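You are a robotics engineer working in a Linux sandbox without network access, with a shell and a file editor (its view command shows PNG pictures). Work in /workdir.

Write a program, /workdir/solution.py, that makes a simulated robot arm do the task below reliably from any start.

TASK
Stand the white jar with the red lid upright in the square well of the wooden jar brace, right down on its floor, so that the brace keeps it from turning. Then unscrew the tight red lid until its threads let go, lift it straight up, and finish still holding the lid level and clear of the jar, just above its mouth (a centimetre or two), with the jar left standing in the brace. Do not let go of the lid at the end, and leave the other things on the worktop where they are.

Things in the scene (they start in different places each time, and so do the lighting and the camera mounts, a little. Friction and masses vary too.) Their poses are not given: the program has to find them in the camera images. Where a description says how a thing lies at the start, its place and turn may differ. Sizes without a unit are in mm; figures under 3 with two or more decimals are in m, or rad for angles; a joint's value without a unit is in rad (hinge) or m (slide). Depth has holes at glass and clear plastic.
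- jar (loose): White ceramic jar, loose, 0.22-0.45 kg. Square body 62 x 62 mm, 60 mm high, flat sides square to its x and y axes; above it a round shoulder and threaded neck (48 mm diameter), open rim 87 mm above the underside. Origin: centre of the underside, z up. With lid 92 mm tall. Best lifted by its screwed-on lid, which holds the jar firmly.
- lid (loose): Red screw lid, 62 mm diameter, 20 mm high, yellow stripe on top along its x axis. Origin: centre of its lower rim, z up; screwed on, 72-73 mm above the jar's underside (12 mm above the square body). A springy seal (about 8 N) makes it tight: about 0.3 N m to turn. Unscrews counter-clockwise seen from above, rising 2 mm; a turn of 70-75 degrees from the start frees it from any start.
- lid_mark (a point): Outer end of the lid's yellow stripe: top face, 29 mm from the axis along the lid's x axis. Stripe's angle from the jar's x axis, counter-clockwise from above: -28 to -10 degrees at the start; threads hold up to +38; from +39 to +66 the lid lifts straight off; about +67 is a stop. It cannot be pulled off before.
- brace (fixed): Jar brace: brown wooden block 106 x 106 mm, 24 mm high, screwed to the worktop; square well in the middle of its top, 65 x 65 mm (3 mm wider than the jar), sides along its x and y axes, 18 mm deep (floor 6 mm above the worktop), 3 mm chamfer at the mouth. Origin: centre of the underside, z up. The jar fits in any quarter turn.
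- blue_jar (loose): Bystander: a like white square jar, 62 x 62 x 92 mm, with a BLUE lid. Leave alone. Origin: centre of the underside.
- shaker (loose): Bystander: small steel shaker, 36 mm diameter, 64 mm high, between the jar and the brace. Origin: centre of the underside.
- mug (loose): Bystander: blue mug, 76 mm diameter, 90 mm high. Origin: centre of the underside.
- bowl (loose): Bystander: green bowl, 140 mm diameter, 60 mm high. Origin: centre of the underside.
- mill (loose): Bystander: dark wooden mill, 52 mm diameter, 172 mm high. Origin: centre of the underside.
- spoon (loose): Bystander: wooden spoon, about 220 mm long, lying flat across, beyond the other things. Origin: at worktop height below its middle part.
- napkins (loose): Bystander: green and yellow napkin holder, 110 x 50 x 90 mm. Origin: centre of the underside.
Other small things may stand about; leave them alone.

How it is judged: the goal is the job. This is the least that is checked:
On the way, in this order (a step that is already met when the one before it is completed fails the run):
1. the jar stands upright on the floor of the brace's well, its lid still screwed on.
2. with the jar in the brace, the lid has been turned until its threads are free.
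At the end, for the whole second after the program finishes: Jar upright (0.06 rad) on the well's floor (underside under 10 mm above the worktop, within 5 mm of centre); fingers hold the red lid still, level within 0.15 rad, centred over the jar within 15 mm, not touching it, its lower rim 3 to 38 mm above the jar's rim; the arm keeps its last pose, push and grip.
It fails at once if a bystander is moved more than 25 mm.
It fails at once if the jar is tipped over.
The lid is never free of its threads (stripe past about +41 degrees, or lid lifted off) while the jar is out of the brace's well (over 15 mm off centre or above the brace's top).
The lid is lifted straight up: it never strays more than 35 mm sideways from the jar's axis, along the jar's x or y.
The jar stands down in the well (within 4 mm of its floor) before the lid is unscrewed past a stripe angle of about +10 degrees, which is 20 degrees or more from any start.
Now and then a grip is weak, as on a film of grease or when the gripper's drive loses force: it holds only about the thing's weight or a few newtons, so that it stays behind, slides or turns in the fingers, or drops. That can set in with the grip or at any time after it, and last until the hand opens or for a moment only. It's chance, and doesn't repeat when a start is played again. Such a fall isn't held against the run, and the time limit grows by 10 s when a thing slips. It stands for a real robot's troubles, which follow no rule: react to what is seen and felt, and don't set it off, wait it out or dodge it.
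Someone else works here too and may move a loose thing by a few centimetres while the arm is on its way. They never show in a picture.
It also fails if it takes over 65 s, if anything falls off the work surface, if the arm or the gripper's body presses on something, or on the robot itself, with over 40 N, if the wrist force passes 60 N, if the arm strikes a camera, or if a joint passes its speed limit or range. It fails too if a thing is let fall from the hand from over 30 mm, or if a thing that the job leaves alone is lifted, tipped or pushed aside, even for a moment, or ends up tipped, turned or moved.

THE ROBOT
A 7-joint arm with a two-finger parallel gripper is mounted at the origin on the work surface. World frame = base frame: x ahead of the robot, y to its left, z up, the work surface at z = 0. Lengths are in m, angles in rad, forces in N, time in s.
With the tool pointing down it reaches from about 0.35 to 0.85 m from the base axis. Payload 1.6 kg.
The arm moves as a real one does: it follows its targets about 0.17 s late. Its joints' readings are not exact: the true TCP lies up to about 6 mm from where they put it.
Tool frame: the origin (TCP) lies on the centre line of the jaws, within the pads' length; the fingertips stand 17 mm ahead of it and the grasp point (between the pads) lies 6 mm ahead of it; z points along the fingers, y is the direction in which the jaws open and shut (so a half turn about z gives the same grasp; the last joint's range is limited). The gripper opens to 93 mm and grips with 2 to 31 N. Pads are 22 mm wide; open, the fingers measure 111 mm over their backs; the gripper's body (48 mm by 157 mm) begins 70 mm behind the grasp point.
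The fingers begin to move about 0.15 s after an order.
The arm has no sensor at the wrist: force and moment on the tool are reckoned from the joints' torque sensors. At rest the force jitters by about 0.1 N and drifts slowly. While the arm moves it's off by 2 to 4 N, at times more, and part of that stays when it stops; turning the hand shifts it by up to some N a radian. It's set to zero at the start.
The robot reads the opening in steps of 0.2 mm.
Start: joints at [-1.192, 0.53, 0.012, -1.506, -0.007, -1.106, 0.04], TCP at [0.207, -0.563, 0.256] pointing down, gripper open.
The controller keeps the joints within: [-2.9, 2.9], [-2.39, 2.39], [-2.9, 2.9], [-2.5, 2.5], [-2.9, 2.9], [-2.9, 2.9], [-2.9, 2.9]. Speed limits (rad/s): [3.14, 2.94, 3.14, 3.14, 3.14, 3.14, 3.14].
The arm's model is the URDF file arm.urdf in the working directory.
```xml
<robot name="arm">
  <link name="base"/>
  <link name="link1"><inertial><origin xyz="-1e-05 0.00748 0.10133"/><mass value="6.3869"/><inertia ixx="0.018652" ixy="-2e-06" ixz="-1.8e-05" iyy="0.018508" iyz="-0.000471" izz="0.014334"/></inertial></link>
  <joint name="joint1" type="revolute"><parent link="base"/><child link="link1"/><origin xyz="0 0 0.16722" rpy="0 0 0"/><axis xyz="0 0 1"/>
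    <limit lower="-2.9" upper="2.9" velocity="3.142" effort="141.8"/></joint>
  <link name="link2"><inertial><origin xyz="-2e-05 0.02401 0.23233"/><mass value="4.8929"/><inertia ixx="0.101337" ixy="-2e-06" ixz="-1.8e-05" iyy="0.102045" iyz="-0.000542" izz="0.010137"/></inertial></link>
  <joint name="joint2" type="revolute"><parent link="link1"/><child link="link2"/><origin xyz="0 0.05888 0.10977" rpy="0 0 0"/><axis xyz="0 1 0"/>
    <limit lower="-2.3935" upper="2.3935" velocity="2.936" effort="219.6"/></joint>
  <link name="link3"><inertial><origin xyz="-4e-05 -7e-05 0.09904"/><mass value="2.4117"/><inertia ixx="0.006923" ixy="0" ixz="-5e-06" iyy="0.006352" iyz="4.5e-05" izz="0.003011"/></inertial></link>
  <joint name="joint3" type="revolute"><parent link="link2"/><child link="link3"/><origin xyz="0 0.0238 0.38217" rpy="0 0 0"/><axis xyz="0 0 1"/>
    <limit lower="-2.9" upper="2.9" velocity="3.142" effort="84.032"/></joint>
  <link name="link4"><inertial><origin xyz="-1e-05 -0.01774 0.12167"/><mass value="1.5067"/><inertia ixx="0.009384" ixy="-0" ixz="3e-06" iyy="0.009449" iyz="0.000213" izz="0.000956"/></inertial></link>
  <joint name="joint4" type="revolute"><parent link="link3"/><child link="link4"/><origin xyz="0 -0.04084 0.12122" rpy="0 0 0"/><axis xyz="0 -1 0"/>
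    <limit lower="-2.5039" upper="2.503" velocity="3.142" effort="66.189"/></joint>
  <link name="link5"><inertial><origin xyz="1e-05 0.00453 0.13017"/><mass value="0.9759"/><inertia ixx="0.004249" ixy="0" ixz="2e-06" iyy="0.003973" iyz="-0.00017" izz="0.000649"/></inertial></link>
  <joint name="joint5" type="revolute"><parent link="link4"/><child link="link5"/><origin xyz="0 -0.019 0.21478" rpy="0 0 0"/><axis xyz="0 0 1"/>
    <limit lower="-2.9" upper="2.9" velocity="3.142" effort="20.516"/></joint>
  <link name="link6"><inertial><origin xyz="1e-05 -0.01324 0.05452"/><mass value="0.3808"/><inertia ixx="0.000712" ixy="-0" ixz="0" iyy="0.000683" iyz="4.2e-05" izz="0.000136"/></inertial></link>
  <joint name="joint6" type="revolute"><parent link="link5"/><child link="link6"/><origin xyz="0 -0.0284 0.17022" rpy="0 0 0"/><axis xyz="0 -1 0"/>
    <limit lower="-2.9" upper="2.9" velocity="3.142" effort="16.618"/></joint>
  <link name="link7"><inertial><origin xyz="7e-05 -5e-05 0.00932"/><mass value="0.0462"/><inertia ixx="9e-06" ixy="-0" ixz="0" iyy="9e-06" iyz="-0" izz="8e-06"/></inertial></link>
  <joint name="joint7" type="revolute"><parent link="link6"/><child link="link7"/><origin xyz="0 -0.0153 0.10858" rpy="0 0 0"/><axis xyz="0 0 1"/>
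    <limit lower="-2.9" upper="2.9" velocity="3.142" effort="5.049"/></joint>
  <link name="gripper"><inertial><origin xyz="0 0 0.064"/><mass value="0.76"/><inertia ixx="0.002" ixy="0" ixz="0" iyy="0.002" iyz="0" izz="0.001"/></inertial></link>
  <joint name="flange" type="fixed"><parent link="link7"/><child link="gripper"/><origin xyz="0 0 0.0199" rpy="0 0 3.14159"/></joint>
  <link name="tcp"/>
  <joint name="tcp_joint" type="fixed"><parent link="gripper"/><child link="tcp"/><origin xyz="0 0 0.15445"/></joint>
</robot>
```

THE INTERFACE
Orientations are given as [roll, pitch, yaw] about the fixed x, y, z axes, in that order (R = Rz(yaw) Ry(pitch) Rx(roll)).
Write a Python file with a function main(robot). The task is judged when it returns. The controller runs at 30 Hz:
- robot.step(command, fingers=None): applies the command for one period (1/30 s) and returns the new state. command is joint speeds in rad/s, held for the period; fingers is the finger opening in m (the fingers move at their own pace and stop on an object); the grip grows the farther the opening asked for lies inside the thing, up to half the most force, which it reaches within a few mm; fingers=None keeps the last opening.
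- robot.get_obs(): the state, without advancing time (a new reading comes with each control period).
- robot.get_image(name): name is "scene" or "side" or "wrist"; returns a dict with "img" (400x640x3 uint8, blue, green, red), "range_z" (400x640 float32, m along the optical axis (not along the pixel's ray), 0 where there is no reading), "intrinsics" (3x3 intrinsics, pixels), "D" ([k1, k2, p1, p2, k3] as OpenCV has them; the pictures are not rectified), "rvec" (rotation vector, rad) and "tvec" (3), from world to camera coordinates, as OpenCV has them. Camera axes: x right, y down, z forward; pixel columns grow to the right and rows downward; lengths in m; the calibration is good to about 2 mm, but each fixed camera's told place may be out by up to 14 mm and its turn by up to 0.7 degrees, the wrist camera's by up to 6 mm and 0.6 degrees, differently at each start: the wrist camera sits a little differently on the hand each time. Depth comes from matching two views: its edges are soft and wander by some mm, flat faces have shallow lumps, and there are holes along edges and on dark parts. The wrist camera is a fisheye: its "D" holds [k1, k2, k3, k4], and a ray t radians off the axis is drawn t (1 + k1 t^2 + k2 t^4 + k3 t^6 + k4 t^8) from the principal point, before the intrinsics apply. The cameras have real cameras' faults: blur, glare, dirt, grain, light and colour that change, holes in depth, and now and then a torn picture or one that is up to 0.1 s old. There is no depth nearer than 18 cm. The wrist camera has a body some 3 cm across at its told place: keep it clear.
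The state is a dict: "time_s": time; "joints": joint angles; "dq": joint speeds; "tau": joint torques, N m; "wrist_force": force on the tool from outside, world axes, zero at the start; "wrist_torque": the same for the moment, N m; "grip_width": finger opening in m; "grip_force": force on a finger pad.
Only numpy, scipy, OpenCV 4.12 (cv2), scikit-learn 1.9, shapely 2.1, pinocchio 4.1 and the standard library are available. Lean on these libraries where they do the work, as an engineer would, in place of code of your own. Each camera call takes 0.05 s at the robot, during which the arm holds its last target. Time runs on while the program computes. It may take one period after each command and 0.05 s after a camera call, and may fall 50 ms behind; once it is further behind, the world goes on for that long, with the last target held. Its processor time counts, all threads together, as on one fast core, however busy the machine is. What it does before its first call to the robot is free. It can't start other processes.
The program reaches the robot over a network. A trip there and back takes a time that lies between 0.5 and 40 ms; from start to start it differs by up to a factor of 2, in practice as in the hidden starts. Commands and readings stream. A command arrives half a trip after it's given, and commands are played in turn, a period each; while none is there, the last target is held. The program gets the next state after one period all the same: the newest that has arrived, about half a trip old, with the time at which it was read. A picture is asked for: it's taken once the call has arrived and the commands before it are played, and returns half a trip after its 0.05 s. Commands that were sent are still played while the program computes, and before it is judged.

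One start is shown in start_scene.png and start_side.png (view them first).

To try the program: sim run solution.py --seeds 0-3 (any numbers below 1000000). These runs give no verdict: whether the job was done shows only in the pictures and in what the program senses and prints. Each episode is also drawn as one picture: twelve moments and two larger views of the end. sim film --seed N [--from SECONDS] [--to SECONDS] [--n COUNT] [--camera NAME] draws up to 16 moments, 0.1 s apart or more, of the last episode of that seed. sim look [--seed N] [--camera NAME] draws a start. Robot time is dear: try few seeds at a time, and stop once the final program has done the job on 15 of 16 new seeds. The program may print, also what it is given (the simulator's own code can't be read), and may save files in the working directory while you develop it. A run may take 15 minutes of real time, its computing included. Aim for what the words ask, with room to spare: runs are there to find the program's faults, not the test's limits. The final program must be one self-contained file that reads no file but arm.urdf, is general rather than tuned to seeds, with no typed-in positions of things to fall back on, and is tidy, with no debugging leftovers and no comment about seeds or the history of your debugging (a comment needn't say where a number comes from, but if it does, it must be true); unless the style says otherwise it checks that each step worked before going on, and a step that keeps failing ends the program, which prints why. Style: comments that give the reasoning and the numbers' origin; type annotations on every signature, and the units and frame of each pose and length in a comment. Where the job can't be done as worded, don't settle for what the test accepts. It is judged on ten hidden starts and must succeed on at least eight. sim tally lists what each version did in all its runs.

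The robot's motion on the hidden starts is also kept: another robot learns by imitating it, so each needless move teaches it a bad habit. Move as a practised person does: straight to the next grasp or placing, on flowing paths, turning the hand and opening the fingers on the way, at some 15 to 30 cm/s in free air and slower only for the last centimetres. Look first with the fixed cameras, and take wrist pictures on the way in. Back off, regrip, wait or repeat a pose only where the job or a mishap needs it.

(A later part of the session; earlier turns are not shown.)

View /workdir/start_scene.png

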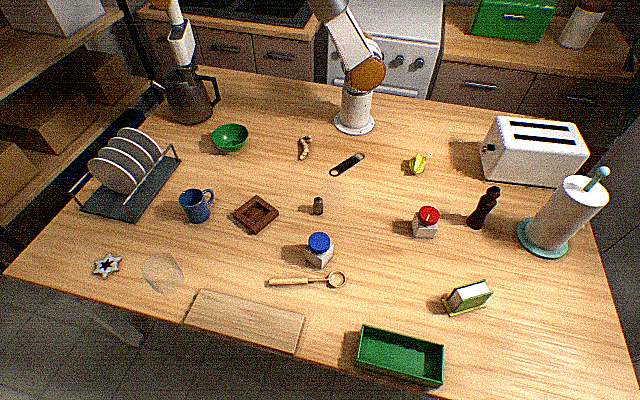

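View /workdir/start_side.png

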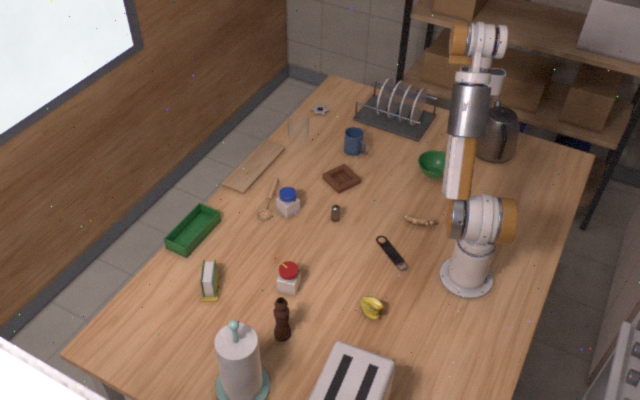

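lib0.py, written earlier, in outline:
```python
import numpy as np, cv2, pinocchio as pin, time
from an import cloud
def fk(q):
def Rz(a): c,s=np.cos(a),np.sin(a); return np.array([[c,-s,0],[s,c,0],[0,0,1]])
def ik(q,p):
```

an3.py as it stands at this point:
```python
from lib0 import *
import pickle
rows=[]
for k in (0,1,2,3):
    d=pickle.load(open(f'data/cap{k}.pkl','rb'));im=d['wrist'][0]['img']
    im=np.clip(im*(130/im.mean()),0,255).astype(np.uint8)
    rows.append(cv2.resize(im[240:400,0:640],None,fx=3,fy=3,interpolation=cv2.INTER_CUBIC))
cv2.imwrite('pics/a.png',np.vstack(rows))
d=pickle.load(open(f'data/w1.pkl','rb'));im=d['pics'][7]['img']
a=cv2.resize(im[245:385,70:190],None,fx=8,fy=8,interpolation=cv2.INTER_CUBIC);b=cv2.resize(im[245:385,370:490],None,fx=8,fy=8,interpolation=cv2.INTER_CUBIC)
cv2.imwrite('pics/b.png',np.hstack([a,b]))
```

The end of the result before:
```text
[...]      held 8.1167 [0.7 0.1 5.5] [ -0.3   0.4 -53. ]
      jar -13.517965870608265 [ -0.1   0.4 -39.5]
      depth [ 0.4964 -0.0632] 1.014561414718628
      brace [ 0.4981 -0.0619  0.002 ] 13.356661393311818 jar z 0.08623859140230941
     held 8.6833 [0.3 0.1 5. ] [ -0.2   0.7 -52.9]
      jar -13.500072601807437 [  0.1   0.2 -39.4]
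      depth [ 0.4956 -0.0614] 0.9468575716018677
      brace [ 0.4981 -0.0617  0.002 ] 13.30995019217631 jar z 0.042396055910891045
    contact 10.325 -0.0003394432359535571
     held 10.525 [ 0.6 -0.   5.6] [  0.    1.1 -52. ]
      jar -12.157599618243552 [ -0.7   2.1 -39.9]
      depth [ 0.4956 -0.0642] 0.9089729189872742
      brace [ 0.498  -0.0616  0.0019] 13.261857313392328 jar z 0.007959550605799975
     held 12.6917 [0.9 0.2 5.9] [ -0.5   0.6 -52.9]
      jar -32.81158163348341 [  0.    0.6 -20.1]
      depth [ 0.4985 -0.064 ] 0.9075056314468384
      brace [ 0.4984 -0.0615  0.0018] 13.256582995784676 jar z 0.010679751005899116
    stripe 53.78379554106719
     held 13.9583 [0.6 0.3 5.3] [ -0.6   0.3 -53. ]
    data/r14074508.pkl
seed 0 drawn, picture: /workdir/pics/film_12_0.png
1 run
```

View /workdir/pics/film_12_0.png

```bash
cd /workdir; cat > show.py <<'E'
import sys,pickle,numpy as np,cv2
from lib0 import fk
np.set_printoptions(precision=1,suppress=True,linewidth=200)
d=pickle.load(open(sys.argv[1],'rb'));a,b,st=(float(x) for x in sys.argv[2:5])
L=d['log'];q=L[0]['joints'].copy();pp=None;shots={p['n'] for p in d['pics']}
for i,o in enumerate(L):
    q=q+o['cmd']/30;T=fk(o['joints']);C=fk(q)
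    v=0 if pp is None else np.linalg.norm(T[:3,3]-pp[0])/max(o['time_s']-pp[1],1e-3);pp=(T[:3,3],o['time_s'])
    if a<=o['time_s']<=b and i%int(st)==0: print('%5.2f'%o['time_s'],T[:3,3]*1000,'%6.1f'%np.degrees(np.arctan2(T[1,0],T[0,0])),'v%4.0f'%(v*1000),'e',(C[:3,3]-T[:3,3])*1000,'F',o['wrist_force'],'t7 %.2f Mz %.2f'%(o['tau'][6],o['wrist_torque'][2]),'w %.1f g %.1f'%(o['grip_width']*1000,o['grip_force']),'PIC' if any(j in shots for j in range(i-int(st)+1,i+1)) else '')
W=[p for p in d['pics'] if p['name']=='wrist' and a<=p['obs']['time_s']<=b][:12]
t=[cv2.putText(p['img'].copy(),'%.2f'%p['obs']['time_s'],(5,25),0,.8,(255,255,0),2) for p in W]
while len(t)%3 or not t:t.append(np.zeros((400,640,3),np.uint8))
cv2.imwrite('pics/a.png',np.vstack([np.hstack(t[i:i+3]) for i in range(0,len(t),3)]))
E
python3 show.py data/r14074508.pkl 2.9 15 2
```

View /workdir/pics/a.png

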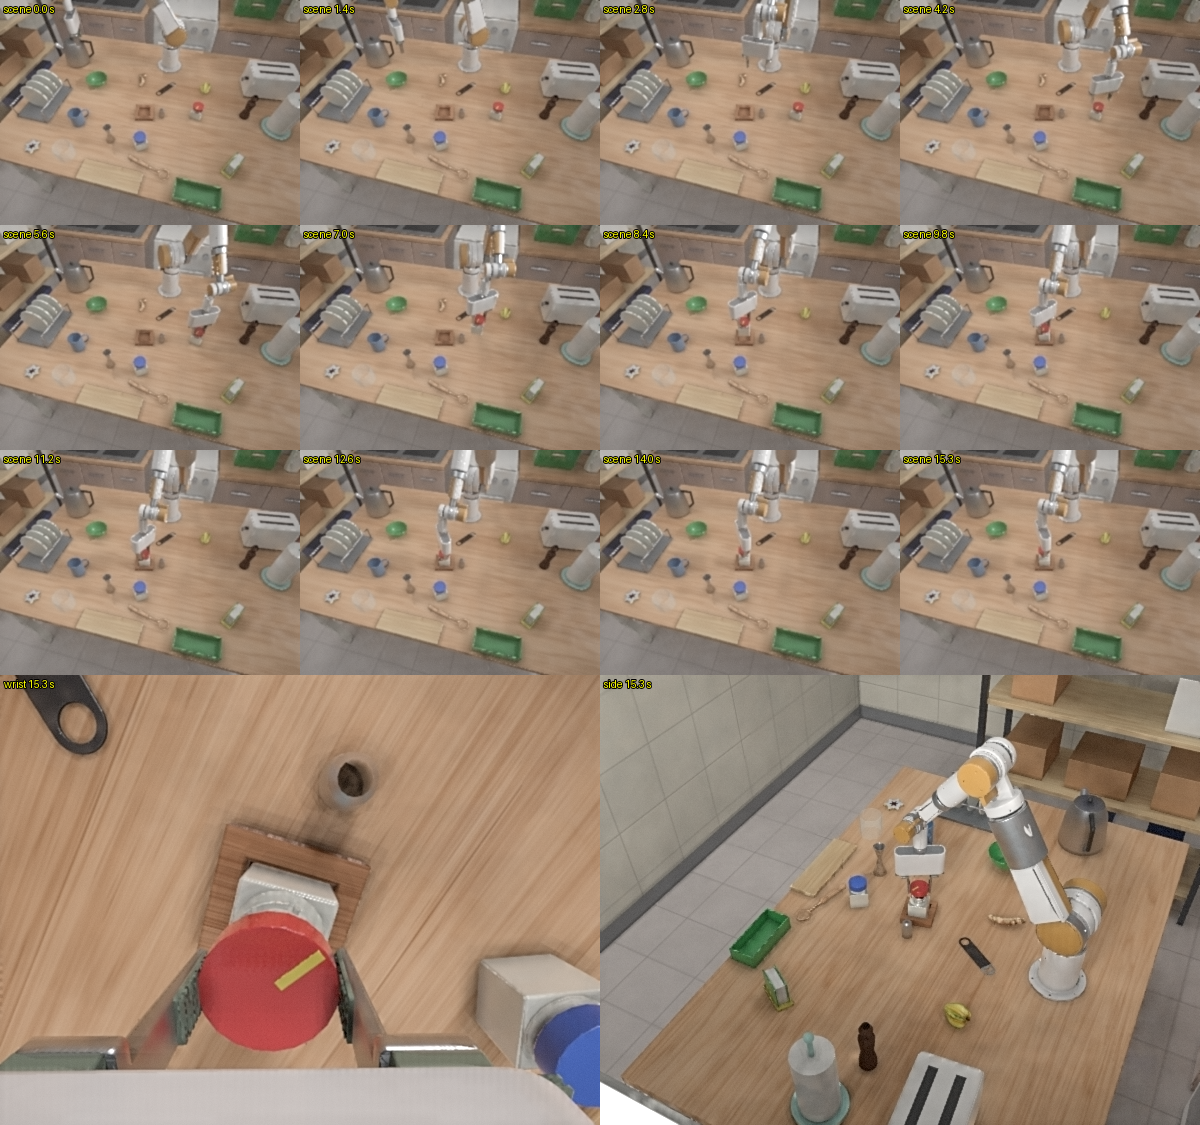

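```text
 2.91 [371.1   2.5 256.2]   -0.3 v 280 e [14.4 48.1 -1.4] F [-3.9 -2.6 -0.6] t7 0.23 Mz 0.15 w 93.1 g 0.0 
 2.98 [376.3  20.4 256.1]    1.9 v 280 e [14.4 48.2 -2.6] F [-4.3 -1.2 -0.7] t7 0.22 Mz 0.18 w 93.1 g 0.0 
 3.04 [381.6  38.3 255.8]    4.1 v 280 e [14.4 48.2 -4.6] F [-4.  -1.  -0.6] t7 0.23 Mz 0.17 w 93.1 g 0.0 
 3.11 [386.9  56.3 254.9]    6.3 v 281 e [14.3 48.2 -7.1] F [-3.9 -1.9 -1.1] t7 0.22 Mz 0.18 w 93.1 g 0.0 
 3.17 [391.9  74.2 253.2]    8.5 v 280 e [ 14.5  48.2 -10.2] F [-5.1 -2.9 -0.5] t7 0.25 Mz 0.22 w 93.1 g 0.0 
 3.24 [397.1  92.1 250.5]   10.7 v 283 e [ 14.5  48.2 -13.4] F [-5.  -2.9  0.5] t7 0.28 Mz 0.23 w 93.1 g 0.0 
 3.31 [402.3 110.  246.6]   12.9 v 287 e [ 14.4  48.2 -16.8] F [-5.5 -3.  -1. ] t7 0.26 Mz 0.26 w 93.1 g 0.0 
 3.38 [407.6 127.9 241.5]   15.0 v 291 e [ 14.2  47.4 -20. ] F [-5.7 -3.5 -0.2] t7 0.24 Mz 0.27 w 93.1 g 0.0 
 3.44 [412.8 145.7 235.2]   17.2 v 294 e [ 13.6  45.4 -22.7] F [-6.4 -3.  -0.3] t7 0.25 Mz 0.31 w 93.1 g 0.0 
 3.51 [417.8 163.  227.7]   19.3 v 293 e [ 12.6  41.9 -24.8] F [-5.8 -1.8 -0.2] t7 0.23 Mz 0.29 w 93.1 g 0.0 
 3.58 [422.5 179.4 219.2]   21.3 v 283 e [ 11.2  36.8 -26.2] F [-6.1 -2.5 -0.7] t7 0.26 Mz 0.30 w 93.1 g 0.0 
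 3.64 [426.7 194.3 209.9]   23.1 v 264 e [  9.5  30.7 -26.6] F [-5.1 -3.9 -1.7] t7 0.19 Mz 0.27 w 93.1 g 0.0 
 3.71 [430.3 207.  200.2]   24.7 v 241 e [  7.7  24.  -26.1] F [-5.2 -3.  -0.8] t7 0.20 Mz 0.28 w 93.1 g 0.0 
 3.84 [434.7 224.4 181.6]   26.8 v 152 e [  4.4  10.4 -16.1] F [-5.6 -3.7 -0.8] t7 0.24 Mz 0.30 w 93.1 g 0.0 PIC
 3.91 [436.  228.6 175.5]   27.3 v 105 e [  3.6   8.2 -17.4] F [-5.4 -3.5 -0.4] t7 0.25 Mz 0.29 w 93.1 g 0.0 
 3.98 [437.7 232.  170.1]   27.7 v  99 e [  1.7   5.5 -18.1] F [-5.8 -3.4 -0. ] t7 0.23 Mz 0.32 w 93.1 g 0.0 
 4.04 [439.3 234.8 164.3]   28.0 v 101 e [ -0.2   3.  -17.1] F [-5.8 -2.3  0.2] t7 0.27 Mz 0.31 w 93.1 g 0.0 
 4.11 [440.1 236.5 158. ]   28.2 v  99 e [ -1.3   1.6 -14.3] F [-5.4 -2.5  0. ] t7 0.22 Mz 0.28 w 93.1 g 0.0 
 4.24 [439.  237.3 147. ]   28.3 v  79 e [-0.3  1.  -6.1] F [-4.7 -3.  -0.1] t7 0.30 Mz 0.24 w 93.1 g 0.0 PIC
 4.31 [438.6 237.5 144. ]   28.3 v  37 e [ 0.   0.8 -5.9] F [-4.4 -3.2 -1.3] t7 0.32 Mz 0.24 w 93.1 g 0.0 
 4.38 [438.9 237.9 142.3]   28.3 v  26 e [-0.2  0.4 -7.2] F [-5.  -3.3 -1. ] t7 0.35 Mz 0.28 w 93.1 g 0.0 
 4.44 [439.2 238.3 140.4]   28.3 v  31 e [-0.3  0.  -9.2] F [-4.9 -3.4 -1. ] t7 0.34 Mz 0.28 w 93.1 g 0.0 
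 4.51 [439.3 238.4 137.8]   28.3 v  43 e [ -0.2  -0.2 -11.4] F [-5.  -3.7 -0.4] t7 0.31 Mz 0.27 w 93.1 g 0.0 
 4.58 [439.4 238.5 134.2]   28.3 v  58 e [ -0.1  -0.2 -13.7] F [-5.1 -3.4 -0.4] t7 0.34 Mz 0.27 w 93.1 g 0.0 
 4.71 [439.3 238.4 124.2]   28.4 v  78 e [ -0.   -0.2 -10.2] F [-5.4 -3.2  0.2] t7 0.34 Mz 0.28 w 93.1 g 0.0 PIC
 4.78 [438.8 238.1 119.5]   28.4 v  66 e [  0.5   0.1 -12.1] F [-5.6 -3.9 -0.5] t7 0.34 Mz 0.29 w 93.1 g 0.0 
 4.84 [439.1 238.3 115.4]   28.4 v  61 e [  0.1  -0.1 -14.2] F [-5.5 -3.3  0. ] t7 0.37 Mz 0.29 w 93.1 g 0.0 
 4.91 [439.5 238.5 110.8]   28.4 v  74 e [ -0.3  -0.4 -14.7] F [-5.4 -3.4 -0.6] t7 0.38 Mz 0.31 w 93.1 g 0.0 
 4.97 [439.4 238.5 105.2]   28.4 v  85 e [ -0.3  -0.4 -13. ] F [-6.1 -3.3 -1.4] t7 0.38 Mz 0.32 w 93.1 g 0.0 
 5.04 [439.1 238.3  99.6]   28.4 v  83 e [-0.  -0.2 -9.8] F [-5.6 -3.7 -0.3] t7 0.36 Mz 0.29 w 93.1 g 0.0 
 5.11 [438.7 238.1  94.8]   28.4 v  68 e [ 0.3 -0.  -6.1] F [-6.  -3.7 -0.4] t7 0.38 Mz 0.31 w 93.1 g 0.0 
 5.17 [438.5 238.   91.4]   28.4 v  45 e [ 0.5  0.1 -3. ] F [-6.4 -4.1 -0. ] t7 0.37 Mz 0.34 w 93.1 g 0.0 
 5.24 [438.6 238.   89.5]   28.4 v  23 e [ 0.4  0.1 -1.2] F [-6.2 -4.   0.1] t7 0.35 Mz 0.32 w 93.1 g 0.0 
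 5.31 [438.8 238.1  88.9]   28.4 v   7 e [ 0.2 -0.  -0.5] F [-5.9 -4.1 -0.1] t7 0.40 Mz 0.32 w 93.1 g 0.0 
 5.38 [439.  238.2  88.8]   28.4 v   4 e [ 0.  -0.2 -0.4] F [-6.1 -3.8  0.2] t7 0.39 Mz 0.32 w 93.1 g 0.0 
 5.44 [439.1 238.3  88.8]   28.4 v   1 e [-0.1 -0.2 -0.4] F [-6.3 -4.   0.4] t7 0.38 Mz 0.32 w 82.8 g 0.0 
 5.51 [439.1 238.3  88.8]   28.4 v   0 e [-0.1 -0.3 -0.4] F [-6.1 -4.1  0.3] t7 0.39 Mz 0.32 w 65.3 g 0.0 
 5.58 [439.2 238.2  88.8]   28.4 v   1 e [-0.2 -0.1 -0.4] F [-5.6 -4.6 -0.8] t7 0.40 Mz 0.33 w 60.9 g 18.5 
 5.64 [439.2 238.2  88.8]   28.4 v   0 e [-0.2 -0.1 -0.2] F [-5.6 -4.5 -0.4] t7 0.37 Mz 0.34 w 60.9 g 18.5 
 5.71 [439.2 238.2  88.8]   28.4 v   0 e [-0.2 -0.1  1.4] F [-5.6 -4.6 -0.2] t7 0.40 Mz 0.33 w 60.9 g 18.5 
 5.78 [439.2 238.1  88.8]   28.4 v   1 e [-0.2 -0.1  5.4] F [-5.5 -4.3 -0.3] t7 0.38 Mz 0.34 w 60.9 g 18.5 
 5.84 [438.5 237.7  89.1]   28.4 v  21 e [ 0.5  0.3 11.9] F [-5.3 -3.9 -3.9] t7 0.33 Mz 0.31 w 60.9 g 18.6 
 5.91 [437.3 236.9  91.2]   28.4 v  44 e [ 1.7  1.1 19.6] F [-5.6 -4.  -4.6] t7 0.28 Mz 0.29 w 60.9 g 18.6 
 5.97 [436.9 236.7  96.2]   28.3 v  89 e [ 2.1  1.4 26.5] F [-5.6 -4.2 -4.7] t7 0.24 Mz 0.29 w 60.9 g 18.6 
 6.12 [439.2 238.  115.5]   28.3 v 142 e [-0.2  0.  20.1] F [-5.2 -2.5 -5. ] t7 0.26 Mz 0.28 w 60.9 g 18.6 PIC
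 6.18 [439.8 238.4 123.2]   28.4 v 110 e [-0.7 -0.7 25. ] F [-4.4 -2.7 -5.1] t7 0.17 Mz 0.25 w 60.9 g 18.5 
 6.25 [438.9 237.8 131.1]   28.4 v 126 e [ 0.5 -1.9 28.1] F [-5.2 -3.4 -5.8] t7 0.19 Mz 0.27 w 60.9 g 18.6 
 6.32 [438.7 237.3 141. ]   28.4 v 155 e [ 1.4 -5.3 26.6] F [-5.3 -2.6 -4.9] t7 0.21 Mz 0.26 w 60.9 g 18.6 
 6.38 [439.3 236.4 151.9]   28.6 v 165 e [  1.9 -11.2  21.1] F [-4.7 -2.7 -3.8] t7 0.17 Mz 0.24 w 60.9 g 18.6 
 6.45 [440.4 233.9 161.8]   28.9 v 151 e [  2.6 -18.7  13.8] F [-5.3 -2.2 -3.5] t7 0.17 Mz 0.27 w 60.9 g 18.5 
 6.52 [441.6 228.7 169.3]   29.5 v 135 e [  3.6 -26.6   7.1] F [-5.5 -2.4 -3.3] t7 0.20 Mz 0.28 w 60.9 g 18.5 
 6.58 [443.5 220.8 174.1]   30.3 v 146 e [  4.3 -34.4   2.3] F [-5.7 -1.6 -3.3] t7 0.22 Mz 0.29 w 60.9 g 18.5 
 6.65 [445.8 209.9 176.5]   31.3 v 181 e [  5.  -41.   -0.2] F [-5.3 -2.  -3.6] t7 0.18 Mz 0.28 w 60.9 g 18.5 
 6.72 [447.8 195.9 177.3]   32.6 v 223 e [  6.2 -45.3  -0.9] F [-5.5 -1.7 -4.2] t7 0.20 Mz 0.27 w 60.9 g 18.5 
 6.78 [450.2 179.8 177.4]   34.0 v 251 e [  6.9 -47.6  -1.1] F [-6.8 -3.  -4. ] t7 0.24 Mz 0.35 w 60.9 g 18.6 
 6.85 [453.1 162.4 177.5]   35.6 v 268 e [  7.2 -48.6  -1.1] F [-5.4 -2.6 -4.8] t7 0.23 Mz 0.29 w 60.9 g 18.6 
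 6.92 [456.2 144.4 177.6]   37.2 v 275 e [  7.2 -48.9  -1.2] F [-5.9 -2.8 -3.1] t7 0.20 Mz 0.30 w 60.9 g 18.6 
 6.98 [459.3 126.1 177.6]   38.9 v 279 e [  7.2 -49.   -1.3] F [-6.3 -3.2 -4.2] t7 0.24 Mz 0.34 w 60.9 g 18.6 
 7.05 [462.5 107.7 177.7]   40.6 v 280 e [  7.2 -49.1  -1.3] F [-5.8 -4.3 -4. ] t7 0.27 Mz 0.34 w 60.9 g 18.6 
 7.12 [465.6  89.3 177.7]   42.3 v 279 e [  7.2 -49.1  -1.3] F [-5.6 -2.8 -3.5] t7 0.22 Mz 0.30 w 60.9 g 18.6 
 7.18 [468.7  70.9 177.7]   44.0 v 281 e [  7.3 -49.1  -1.3] F [-4.6 -3.1 -3.8] t7 0.16 Mz 0.27 w 60.9 g 18.6 
 7.25 [471.4  52.4 177.7]   45.7 v 280 e [  7.7 -48.7  -1.3] F [-4.6 -4.4 -5.7] t7 0.20 Mz 0.29 w 60.9 g 18.6 
 7.32 [474.2  34.  177.7]   47.4 v 278 e [  7.7 -47.2  -1.4] F [-5.  -5.3 -4.3] t7 0.22 Mz 0.34 w 60.9 g 18.6 
 7.38 [477.4  15.9 177.8]   49.0 v 274 e [  7.1 -43.8  -1.5] F [-4.5 -5.2 -4. ] t7 0.21 Mz 0.31 w 60.9 g 18.6 
 7.45 [480.3  -1.4 177.8]   50.6 v 259 e [  6.1 -38.4  -1.5] F [-4.1 -6.2 -5.1] t7 0.31 Mz 0.33 w 60.9 g 18.6 
 7.52 [483.  -17.1 177.7]   52.0 v 232 e [  5.  -31.4  -1.4] F [-3.8 -4.4 -3.8] t7 0.17 Mz 0.26 w 60.9 g 18.6 
 7.65 [486.8 -41.2 177.5]   54.0 v 172 e [  2.2 -12.9  -1.1] F [-3.8 -5.2 -4.2] t7 0.23 Mz 0.27 w 60.9 g 18.6 PIC
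 7.72 [487.8 -47.9 177.4]   54.6 v  87 e [ 2.2 -9.4 -1. ] F [-3.7 -4.4 -4.6] t7 0.21 Mz 0.27 w 60.9 g 18.6 
 7.78 [488.3 -52.1 177.3]   55.1 v  57 e [ 3.5 -7.  -0.9] F [-3.9 -3.4 -5. ] t7 0.18 Mz 0.24 w 60.9 g 18.6 
 7.85 [489.2 -55.1 177.3]   55.2 v  45 e [ 5.1 -5.  -1.2] F [-4.1 -4.2 -4.2] t7 0.23 Mz 0.27 w 60.9 g 18.6 
 7.92 [490.9 -57.2 177.3]   55.0 v  40 e [ 5.9 -3.8 -2.5] F [-4.  -3.7 -4.1] t7 0.32 Mz 0.27 w 60.9 g 18.6 
 7.98 [493.2 -58.7 176.9]   54.5 v  43 e [ 5.  -2.8 -4.8] F [-4.5 -4.7 -3.9] t7 0.37 Mz 0.31 w 60.9 g 18.6 
 8.05 [495.4 -59.9 175.8]   53.8 v  40 e [ 3.  -1.8 -7.9] F [-4.  -4.  -3.5] t7 0.31 Mz 0.28 w 60.9 g 18.5 
 8.12 [497.2 -60.8 173.5]   53.3 v  48 e [  1.3  -0.9 -11.2] F [-4.1 -4.3 -3.2] t7 0.39 Mz 0.29 w 60.9 g 18.6 
 8.25 [499.  -61.5 166.2]   52.8 v  57 e [ -0.5  -0.2 -10.6] F [-5.  -5.3 -2.9] t7 0.41 Mz 0.36 w 60.9 g 18.6 PIC
 8.32 [498.8 -61.6 162.7]   52.7 v  54 e [ -0.4  -0.2 -14.2] F [-5.4 -4.8 -2.2] t7 0.39 Mz 0.36 w 60.9 g 18.6 
 8.38 [499.  -61.7 158.4]   52.7 v  69 e [ -0.8  -0.3 -17. ] F [-5.6 -5.1 -2.1] t7 0.41 Mz 0.37 w 60.9 g 18.6 
 8.45 [499.  -61.8 152.7]   52.7 v  91 e [ -1.   -0.5 -17.6] F [-5.2 -4.8 -2. ] t7 0.35 Mz 0.36 w 60.9 g 18.6 
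 8.52 [498.6 -61.9 145.9]   52.8 v 104 e [ -0.7  -0.5 -16. ] F [-4.7 -5.4 -3. ] t7 0.24 Mz 0.34 w 60.9 g 18.6 
 8.58 [498.  -62.  139.1]   53.0 v 102 e [ -0.2  -0.5 -12.9] F [-4.9 -4.7 -3.7] t7 0.28 Mz 0.34 w 60.9 g 18.6 
 8.65 [497.5 -62.1 133. ]   53.1 v  86 e [ 0.3 -0.4 -9.2] F [-5.2 -5.3 -3.6] t7 0.31 Mz 0.36 w 60.9 g 18.6 
 8.79 [497.3 -62.4 125.2]   53.3 v  50 e [ 0.5 -0.1 -2.6] F [-4.8 -5.1 -3.9] t7 0.28 Mz 0.34 w 60.9 g 18.6 PIC
 8.86 [497.5 -62.5 123.8]   53.4 v  16 e [ 0.3  0.  -2. ] F [-4.9 -4.9 -3.6] t7 0.28 Mz 0.33 w 60.9 g 18.6 
 8.93 [497.9 -62.5 123.3]   53.4 v   9 e [-0.   0.2 -2.4] F [-5.  -4.9 -3.2] t7 0.25 Mz 0.34 w 60.9 g 18.6 
 8.99 [498.2 -62.6 122.9]   53.4 v   8 e [-0.3  0.4 -3.4] F [-5.2 -5.  -3.1] t7 0.33 Mz 0.35 w 60.9 g 18.6 
 9.06 [498.3 -62.7 122.1]   53.4 v  14 e [-0.3  0.6 -4.3] F [-5.7 -5.2 -3.4] t7 0.51 Mz 0.37 w 60.9 g 18.6 
 9.12 [498.3 -62.8 120.8]   53.4 v  21 e [-0.3  0.8 -4.9] F [-5.6 -5.2 -3.1] t7 0.44 Mz 0.37 w 60.9 g 18.6 
 9.19 [498.1 -62.8 119.2]   53.3 v  26 e [-0.1  0.8 -5.1] F [-5.5 -5.8 -2.9] t7 0.43 Mz 0.36 w 60.9 g 18.6 
 9.26 [498.  -62.8 117.3]   53.3 v  29 e [ 0.   0.8 -5.2] F [-5.7 -5.4 -2.6] t7 0.46 Mz 0.36 w 60.9 g 18.6 
 9.32 [497.9 -62.6 115.3]   53.3 v  30 e [ 0.1  0.6 -5.1] F [-5.3 -5.1 -2.6] t7 0.41 Mz 0.34 w 60.9 g 18.6 
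 9.39 [497.9 -62.5 113.3]   53.3 v  30 e [ 0.1  0.5 -5. ] F [-5.1 -4.8 -3.2] t7 0.39 Mz 0.33 w 60.9 g 18.6 
 9.46 [498.  -62.3 111.4]   53.3 v  29 e [ 0.   0.3 -5. ] F [-5.2 -5.4 -3.2] t7 0.44 Mz 0.36 w 60.9 g 18.6 
 9.53 [498.  -62.2 109.4]   53.3 v  29 e [ 0.   0.3 -5. ] F [-4.6 -5.5 -3.7] t7 0.41 Mz 0.34 w 60.9 g 18.6 
 9.59 [498.  -62.2 107.5]   53.3 v  29 e [ 0.   0.2 -5. ] F [-5.2 -5.5 -3.4] t7 0.40 Mz 0.35 w 60.9 g 18.6 
 9.66 [498.  -62.1 105.6]   53.3 v  29 e [-0.   0.1 -5. ] F [-5.3 -6.3 -3.3] t7 0.47 Mz 0.38 w 60.9 g 18.6 
 9.72 [498.  -62.1 103.7]   53.3 v  29 e [-0.   0.1 -4.7] F [-5.1 -6.4 -3.5] t7 0.43 Mz 0.38 w 60.9 g 18.6 
 9.79 [498.  -62.1 101.8]   53.3 v  28 e [ 0.   0.1 -4.1] F [-5.3 -6.3 -3.5] t7 0.45 Mz 0.39 w 60.9 g 18.6 
 9.86 [498.  -62.1 100.1]   53.3 v  25 e [ 0.   0.1 -3.5] F [-5.2 -6.2 -3.1] t7 0.42 Mz 0.36 w 60.9 g 18.6 
 9.93 [498.  -62.1  98.6]   53.3 v  21 e [ 0.1  0.1 -2.7] F [-4.7 -6.5 -2.4] t7 0.48 Mz 0.38 w 60.9 g 18.6 
 9.99 [497.9 -62.1  97.4]   53.3 v  17 e [ 0.1  0.1 -2.1] F [-5.3 -6.9 -2.5] t7 0.50 Mz 0.40 w 60.9 g 18.6 
10.06 [498.  -62.1  96.5]   53.3 v  13 e [ 0.   0.1 -1.7] F [-5.1 -6.2 -2.5] t7 0.43 Mz 0.39 w 60.9 g 18.6 
10.12 [498.  -62.1  95.8]   53.3 v  10 e [ 0.   0.1 -1.6] F [-5.1 -5.9 -2.5] t7 0.45 Mz 0.36 w 60.9 g 18.6 
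10.19 [498.1 -62.1  95.3]   53.3 v   8 e [-0.   0.1 -1.5] F [-4.8 -6.  -2.3] t7 0.40 Mz 0.37 w 60.9 g 18.6 
10.26 [498.3 -61.9  94.9]   53.3 v   8 e [-0.3 -0.1 -1.7] F [-4.9 -4.5  2.4] t7 0.43 Mz 0.36 w 60.9 g 18.5 
10.32 [498.6 -61.6  94.7]   53.4 v   6 e [-0.6 -0.4 -2. ] F [-5.  -4.   5.4] t7 0.42 Mz 0.35 w 60.9 g 18.5 
10.39 [498.7 -61.5  94.4]   53.4 v   4 e [-0.7 -0.5  0.3] F [-6.1 -3.8  7.6] t7 0.42 Mz 0.35 w 60.9 g 18.4 
10.46 [498.7 -61.5  94.3]   53.4 v   1 e [-0.7 -0.5  0.4] F [-5.9 -4.   8.3] t7 0.39 Mz 0.35 w 60.9 g 18.4 
10.53 [498.7 -61.5  94.3]   53.4 v   1 e [-0.6 -0.5  0.4] F [-5.9 -3.9  7.9] t7 0.40 Mz 0.35 w 60.9 g 18.4 
10.66 [498.6 -61.5  94.6]   53.4 v   1 e [-0.6 -0.5  0.1] F [-4.7 -4.6  5.2] t7 0.43 Mz 0.34 w 60.9 g 18.4 PIC
10.72 [498.6 -61.5  94.6]   53.4 v   0 e [-0.6 -0.5  0. ] F [-4.8 -4.7  4.9] t7 0.33 Mz 0.34 w 60.9 g 18.4 
10.79 [498.6 -61.5  94.6]   53.4 v   0 e [-0.6 -0.5  0.1] F [-4.5 -4.7  5. ] t7 0.22 Mz 0.30 w 60.9 g 18.4 
10.86 [498.5 -61.5  94.6]   53.7 v   2 e [-0.5 -0.5  0.1] F [-4.5 -4.6  5.4] t7 0.18 Mz 0.26 w 60.9 g 18.4 
10.93 [498.4 -61.6  94.6]   54.4 v   0 e [-0.4 -0.4  0.2] F [-4.6 -5.6  4.7] t7 0.17 Mz 0.24 w 60.9 g 18.4 
10.99 [498.4 -61.6  94.7]   55.6 v   1 e [-0.3 -0.4  0.2] F [-3.8 -5.4  4.2] t7 0.17 Mz 0.22 w 60.9 g 18.4 
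11.06 [498.3 -61.7  94.7]   57.3 v   2 e [-0.2 -0.3  0.3] F [-3.6 -6.4  4.5] t7 0.19 Mz 0.24 w 60.9 g 18.4 
11.12 [498.2 -61.7  94.8]   59.6 v   2 e [-0.1 -0.3  0.3] F [-4.5 -6.8  4. ] t7 0.21 Mz 0.29 w 60.9 g 18.4 
11.19 [498.2 -61.7  94.9]   62.2 v   2 e [ 0.  -0.3  0.3] F [-4.9 -6.5  3.7] t7 0.22 Mz 0.30 w 60.9 g 18.4 
11.26 [498.1 -61.8  95. ]   65.1 v   1 e [ 0.1 -0.3  0.3] F [-5.6 -7.   3.9] t7 0.26 Mz 0.34 w 60.9 g 18.4 
11.32 [498.1 -61.8  95. ]   68.2 v   1 e [ 0.1 -0.3  0.3] F [-5.8 -7.   3.3] t7 0.33 Mz 0.35 w 60.9 g 18.4 
11.39 [498.1 -61.7  95.1]   71.3 v   1 e [ 0.2 -0.3  0.3] F [-5.3 -6.4  4.1] t7 0.25 Mz 0.32 w 60.9 g 18.4 
11.46 [498.  -61.8  95.2]   74.4 v   2 e [ 0.2 -0.3  0.3] F [-4.3 -6.8  4. ] t7 0.29 Mz 0.32 w 60.9 g 18.4 
11.53 [498.1 -61.8  95.3]   77.6 v   2 e [ 0.2 -0.3  0.3] F [-4.5 -6.3  4.1] t7 0.23 Mz 0.29 w 60.9 g 18.4 
11.59 [498.2 -61.8  95.4]   80.8 v   2 e [ 0.2 -0.3  0.3] F [-3.8 -6.   4.2] t7 0.17 Mz 0.26 w 60.9 g 18.4 
11.66 [498.3 -61.8  95.6]   83.9 v   2 e [ 0.1 -0.3  0.3] F [-3.8 -6.5  3.9] t7 0.18 Mz 0.29 w 60.9 g 18.4 
11.72 [498.3 -61.7  95.7]   87.1 v   2 e [ 0.1 -0.3  0.3] F [-2.6 -6.9  3.3] t7 0.22 Mz 0.29 w 60.9 g 18.4 
11.79 [498.2 -61.7  95.8]   90.3 v   2 e [ 0.2 -0.3  0.3] F [-2.5 -7.1  2.8] t7 0.24 Mz 0.30 w 60.9 g 18.4 
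11.86 [498.2 -61.7  95.9]   93.5 v   2 e [ 0.3 -0.3  0.2] F [-2.6 -7.1  2.8] t7 0.24 Mz 0.31 w 60.9 g 18.4 
11.93 [498.1 -61.7  96. ]   96.6 v   2 e [ 0.4 -0.3  0.2] F [-1.9 -7.2  2.9] t7 0.25 Mz 0.29 w 60.9 g 18.4 
11.99 [498.1 -61.7  96.1]   99.8 v   2 e [ 0.4 -0.3  0.2] F [-1.8 -7.5  2.3] t7 0.21 Mz 0.31 w 60.9 g 18.4 
12.06 [498.1 -61.8  96.2]  103.0 v   2 e [ 0.5 -0.2  0.2] F [-2.3 -7.8  2.9] t7 0.23 Mz 0.34 w 60.9 g 18.4 
12.12 [498.  -61.8  96.4]  106.2 v   2 e [ 0.5 -0.2  0.1] F [-2.1 -8.1  3.3] t7 0.27 Mz 0.33 w 60.9 g 18.4 
12.19 [498.  -61.9  96.5]  109.3 v   2 e [ 0.6 -0.2  0.1] F [-2.2 -8.   2.3] t7 0.22 Mz 0.33 w 60.9 g 18.4 
12.26 [498.1 -61.9  96.6]  112.1 v   3 e [ 0.5 -0.1 -0. ] F [-2.6 -7.2  2.9] t7 0.20 Mz 0.27 w 60.9 g 18.5 
12.32 [498.2 -61.9  96.8]  114.6 v   3 e [ 0.4 -0.2 -0.1] F [-2.8 -6.4  2.9] t7 0.18 Mz 0.24 w 60.9 g 18.5 
12.39 [498.3 -61.8  96.9]  116.7 v   1 e [ 0.3 -0.2 -0.2] F [-2.7 -7.1  2.4] t7 0.20 Mz 0.27 w 60.9 g 18.5 
12.46 [498.3 -61.8  96.9]  118.1 v   0 e [ 0.4 -0.2 -0.2] F [-2.3 -7.   1.4] t7 0.19 Mz 0.27 w 60.9 g 18.5 
12.53 [498.3 -61.8  96.9]  119.1 v   0 e [ 0.4 -0.2 -0.2] F [-1.5 -7.2  1.7] t7 0.21 Mz 0.28 w 60.9 g 18.5 
12.59 [498.3 -61.8  96.9]  119.6 v   1 e [ 0.4 -0.2 -0.2] F [-1.8 -6.6  2.3] t7 0.19 Mz 0.26 w 60.9 g 18.5 
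12.66 [498.3 -61.8  96.8]  119.8 v   1 e [ 0.3 -0.2 -0.2] F [-1.6 -6.2  3.4] t7 0.20 Mz 0.27 w 60.9 g 18.5 
12.79 [498.3 -61.9  96.8]  120.0 v   1 e [ 0.3 -0.1 -0.1] F [-2.  -5.5  3.6] t7 0.20 Mz 0.26 w 60.9 g 18.5 PIC
12.86 [498.4 -61.9  96.8]  120.0 v   1 e [ 0.3 -0.1  0.2] F [-2.3 -5.6  3.7] t7 0.20 Mz 0.26 w 60.9 g 18.5 
12.93 [498.4 -61.9  96.7]  120.0 v   1 e [ 0.3 -0.1  1. ] F [-2.2 -5.4  3.8] t7 0.21 Mz 0.27 w 60.9 g 18.5 
12.99 [498.4 -62.   96.8]  120.0 v   1 e [ 0.3 -0.1  2.7] F [-1.9 -5.5  3.8] t7 0.19 Mz 0.27 w 60.9 g 18.5 
13.06 [498.3 -62.   97. ]  120.0 v   4 e [ 0.3 -0.   5.2] F [-1.  -5.9  0.2] t7 0.22 Mz 0.30 w 60.9 g 18.6 
13.12 [498.2 -62.   97.8]  120.0 v  16 e [ 0.5 -0.   7.9] F [-0.4 -5.9 -1.7] t7 0.24 Mz 0.31 w 60.9 g 18.5 
13.19 [498.  -62.   99.8]  120.0 v  35 e [ 0.7 -0.   9.9] F [-0.5 -5.9 -1.8] t7 0.27 Mz 0.32 w 60.9 g 18.5 
13.26 [498.1 -62.1 103. ]  120.0 v  52 e [ 0.6  0.  10.9] F [-1.1 -6.8 -2.5] t7 0.32 Mz 0.35 w 60.9 g 18.5 
13.32 [498.3 -62.1 107. ]  120.0 v  63 e [ 0.3  0.  10.7] F [-2.1 -7.5 -1.9] t7 0.45 Mz 0.36 w 60.9 g 18.5 
13.39 [498.6 -62.1 111.4]  120.0 v  65 e [0.  0.1 9.4] F [-2.2 -7.7 -1.1] t7 0.39 Mz 0.35 w 60.9 g 18.5 
13.46 [498.8 -62.2 115.5]  120.0 v  61 e [-0.2  0.2  7.5] F [-3.2 -6.9 -1.4] t7 0.38 Mz 0.30 w 60.9 g 18.5 
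13.53 [499.  -62.2 119.1]  120.0 v  50 e [-0.3  0.2  5.2] F [-2.9 -6.7 -0.7] t7 0.39 Mz 0.28 w 60.9 g 18.5 
13.59 [499.  -62.2 121.7]  120.0 v  36 e [-0.4  0.2  3. ] F [-2.3 -7.2 -1.1] t7 0.39 Mz 0.32 w 60.9 g 18.5 
13.66 [498.9 -62.2 123.4]  120.0 v  22 e [-0.3  0.2  1.4] F [-2.1 -7.9 -1.5] t7 0.39 Mz 0.35 w 60.9 g 18.5 
13.72 [498.8 -62.2 124.2]  120.0 v  10 e [-0.2  0.2  0.6] F [-2.2 -7.8 -1.6] t7 0.39 Mz 0.34 w 60.9 g 18.5 
13.79 [498.7 -62.2 124.4]  120.0 v   3 e [-0.   0.1  0.4] F [-1.9 -7.7 -1.7] t7 0.39 Mz 0.35 w 60.9 g 18.5 
13.86 [498.5 -62.2 124.5]  120.0 v   2 e [0.1 0.1 0.4] F [-1.9 -7.8 -1.6] t7 0.43 Mz 0.35 w 60.9 g 18.5 
13.93 [498.5 -62.2 124.5]  120.0 v   1 e [0.2 0.1 0.3] F [-1.8 -7.7 -1.3] t7 0.38 Mz 0.34 w 60.9 g 18.5
```

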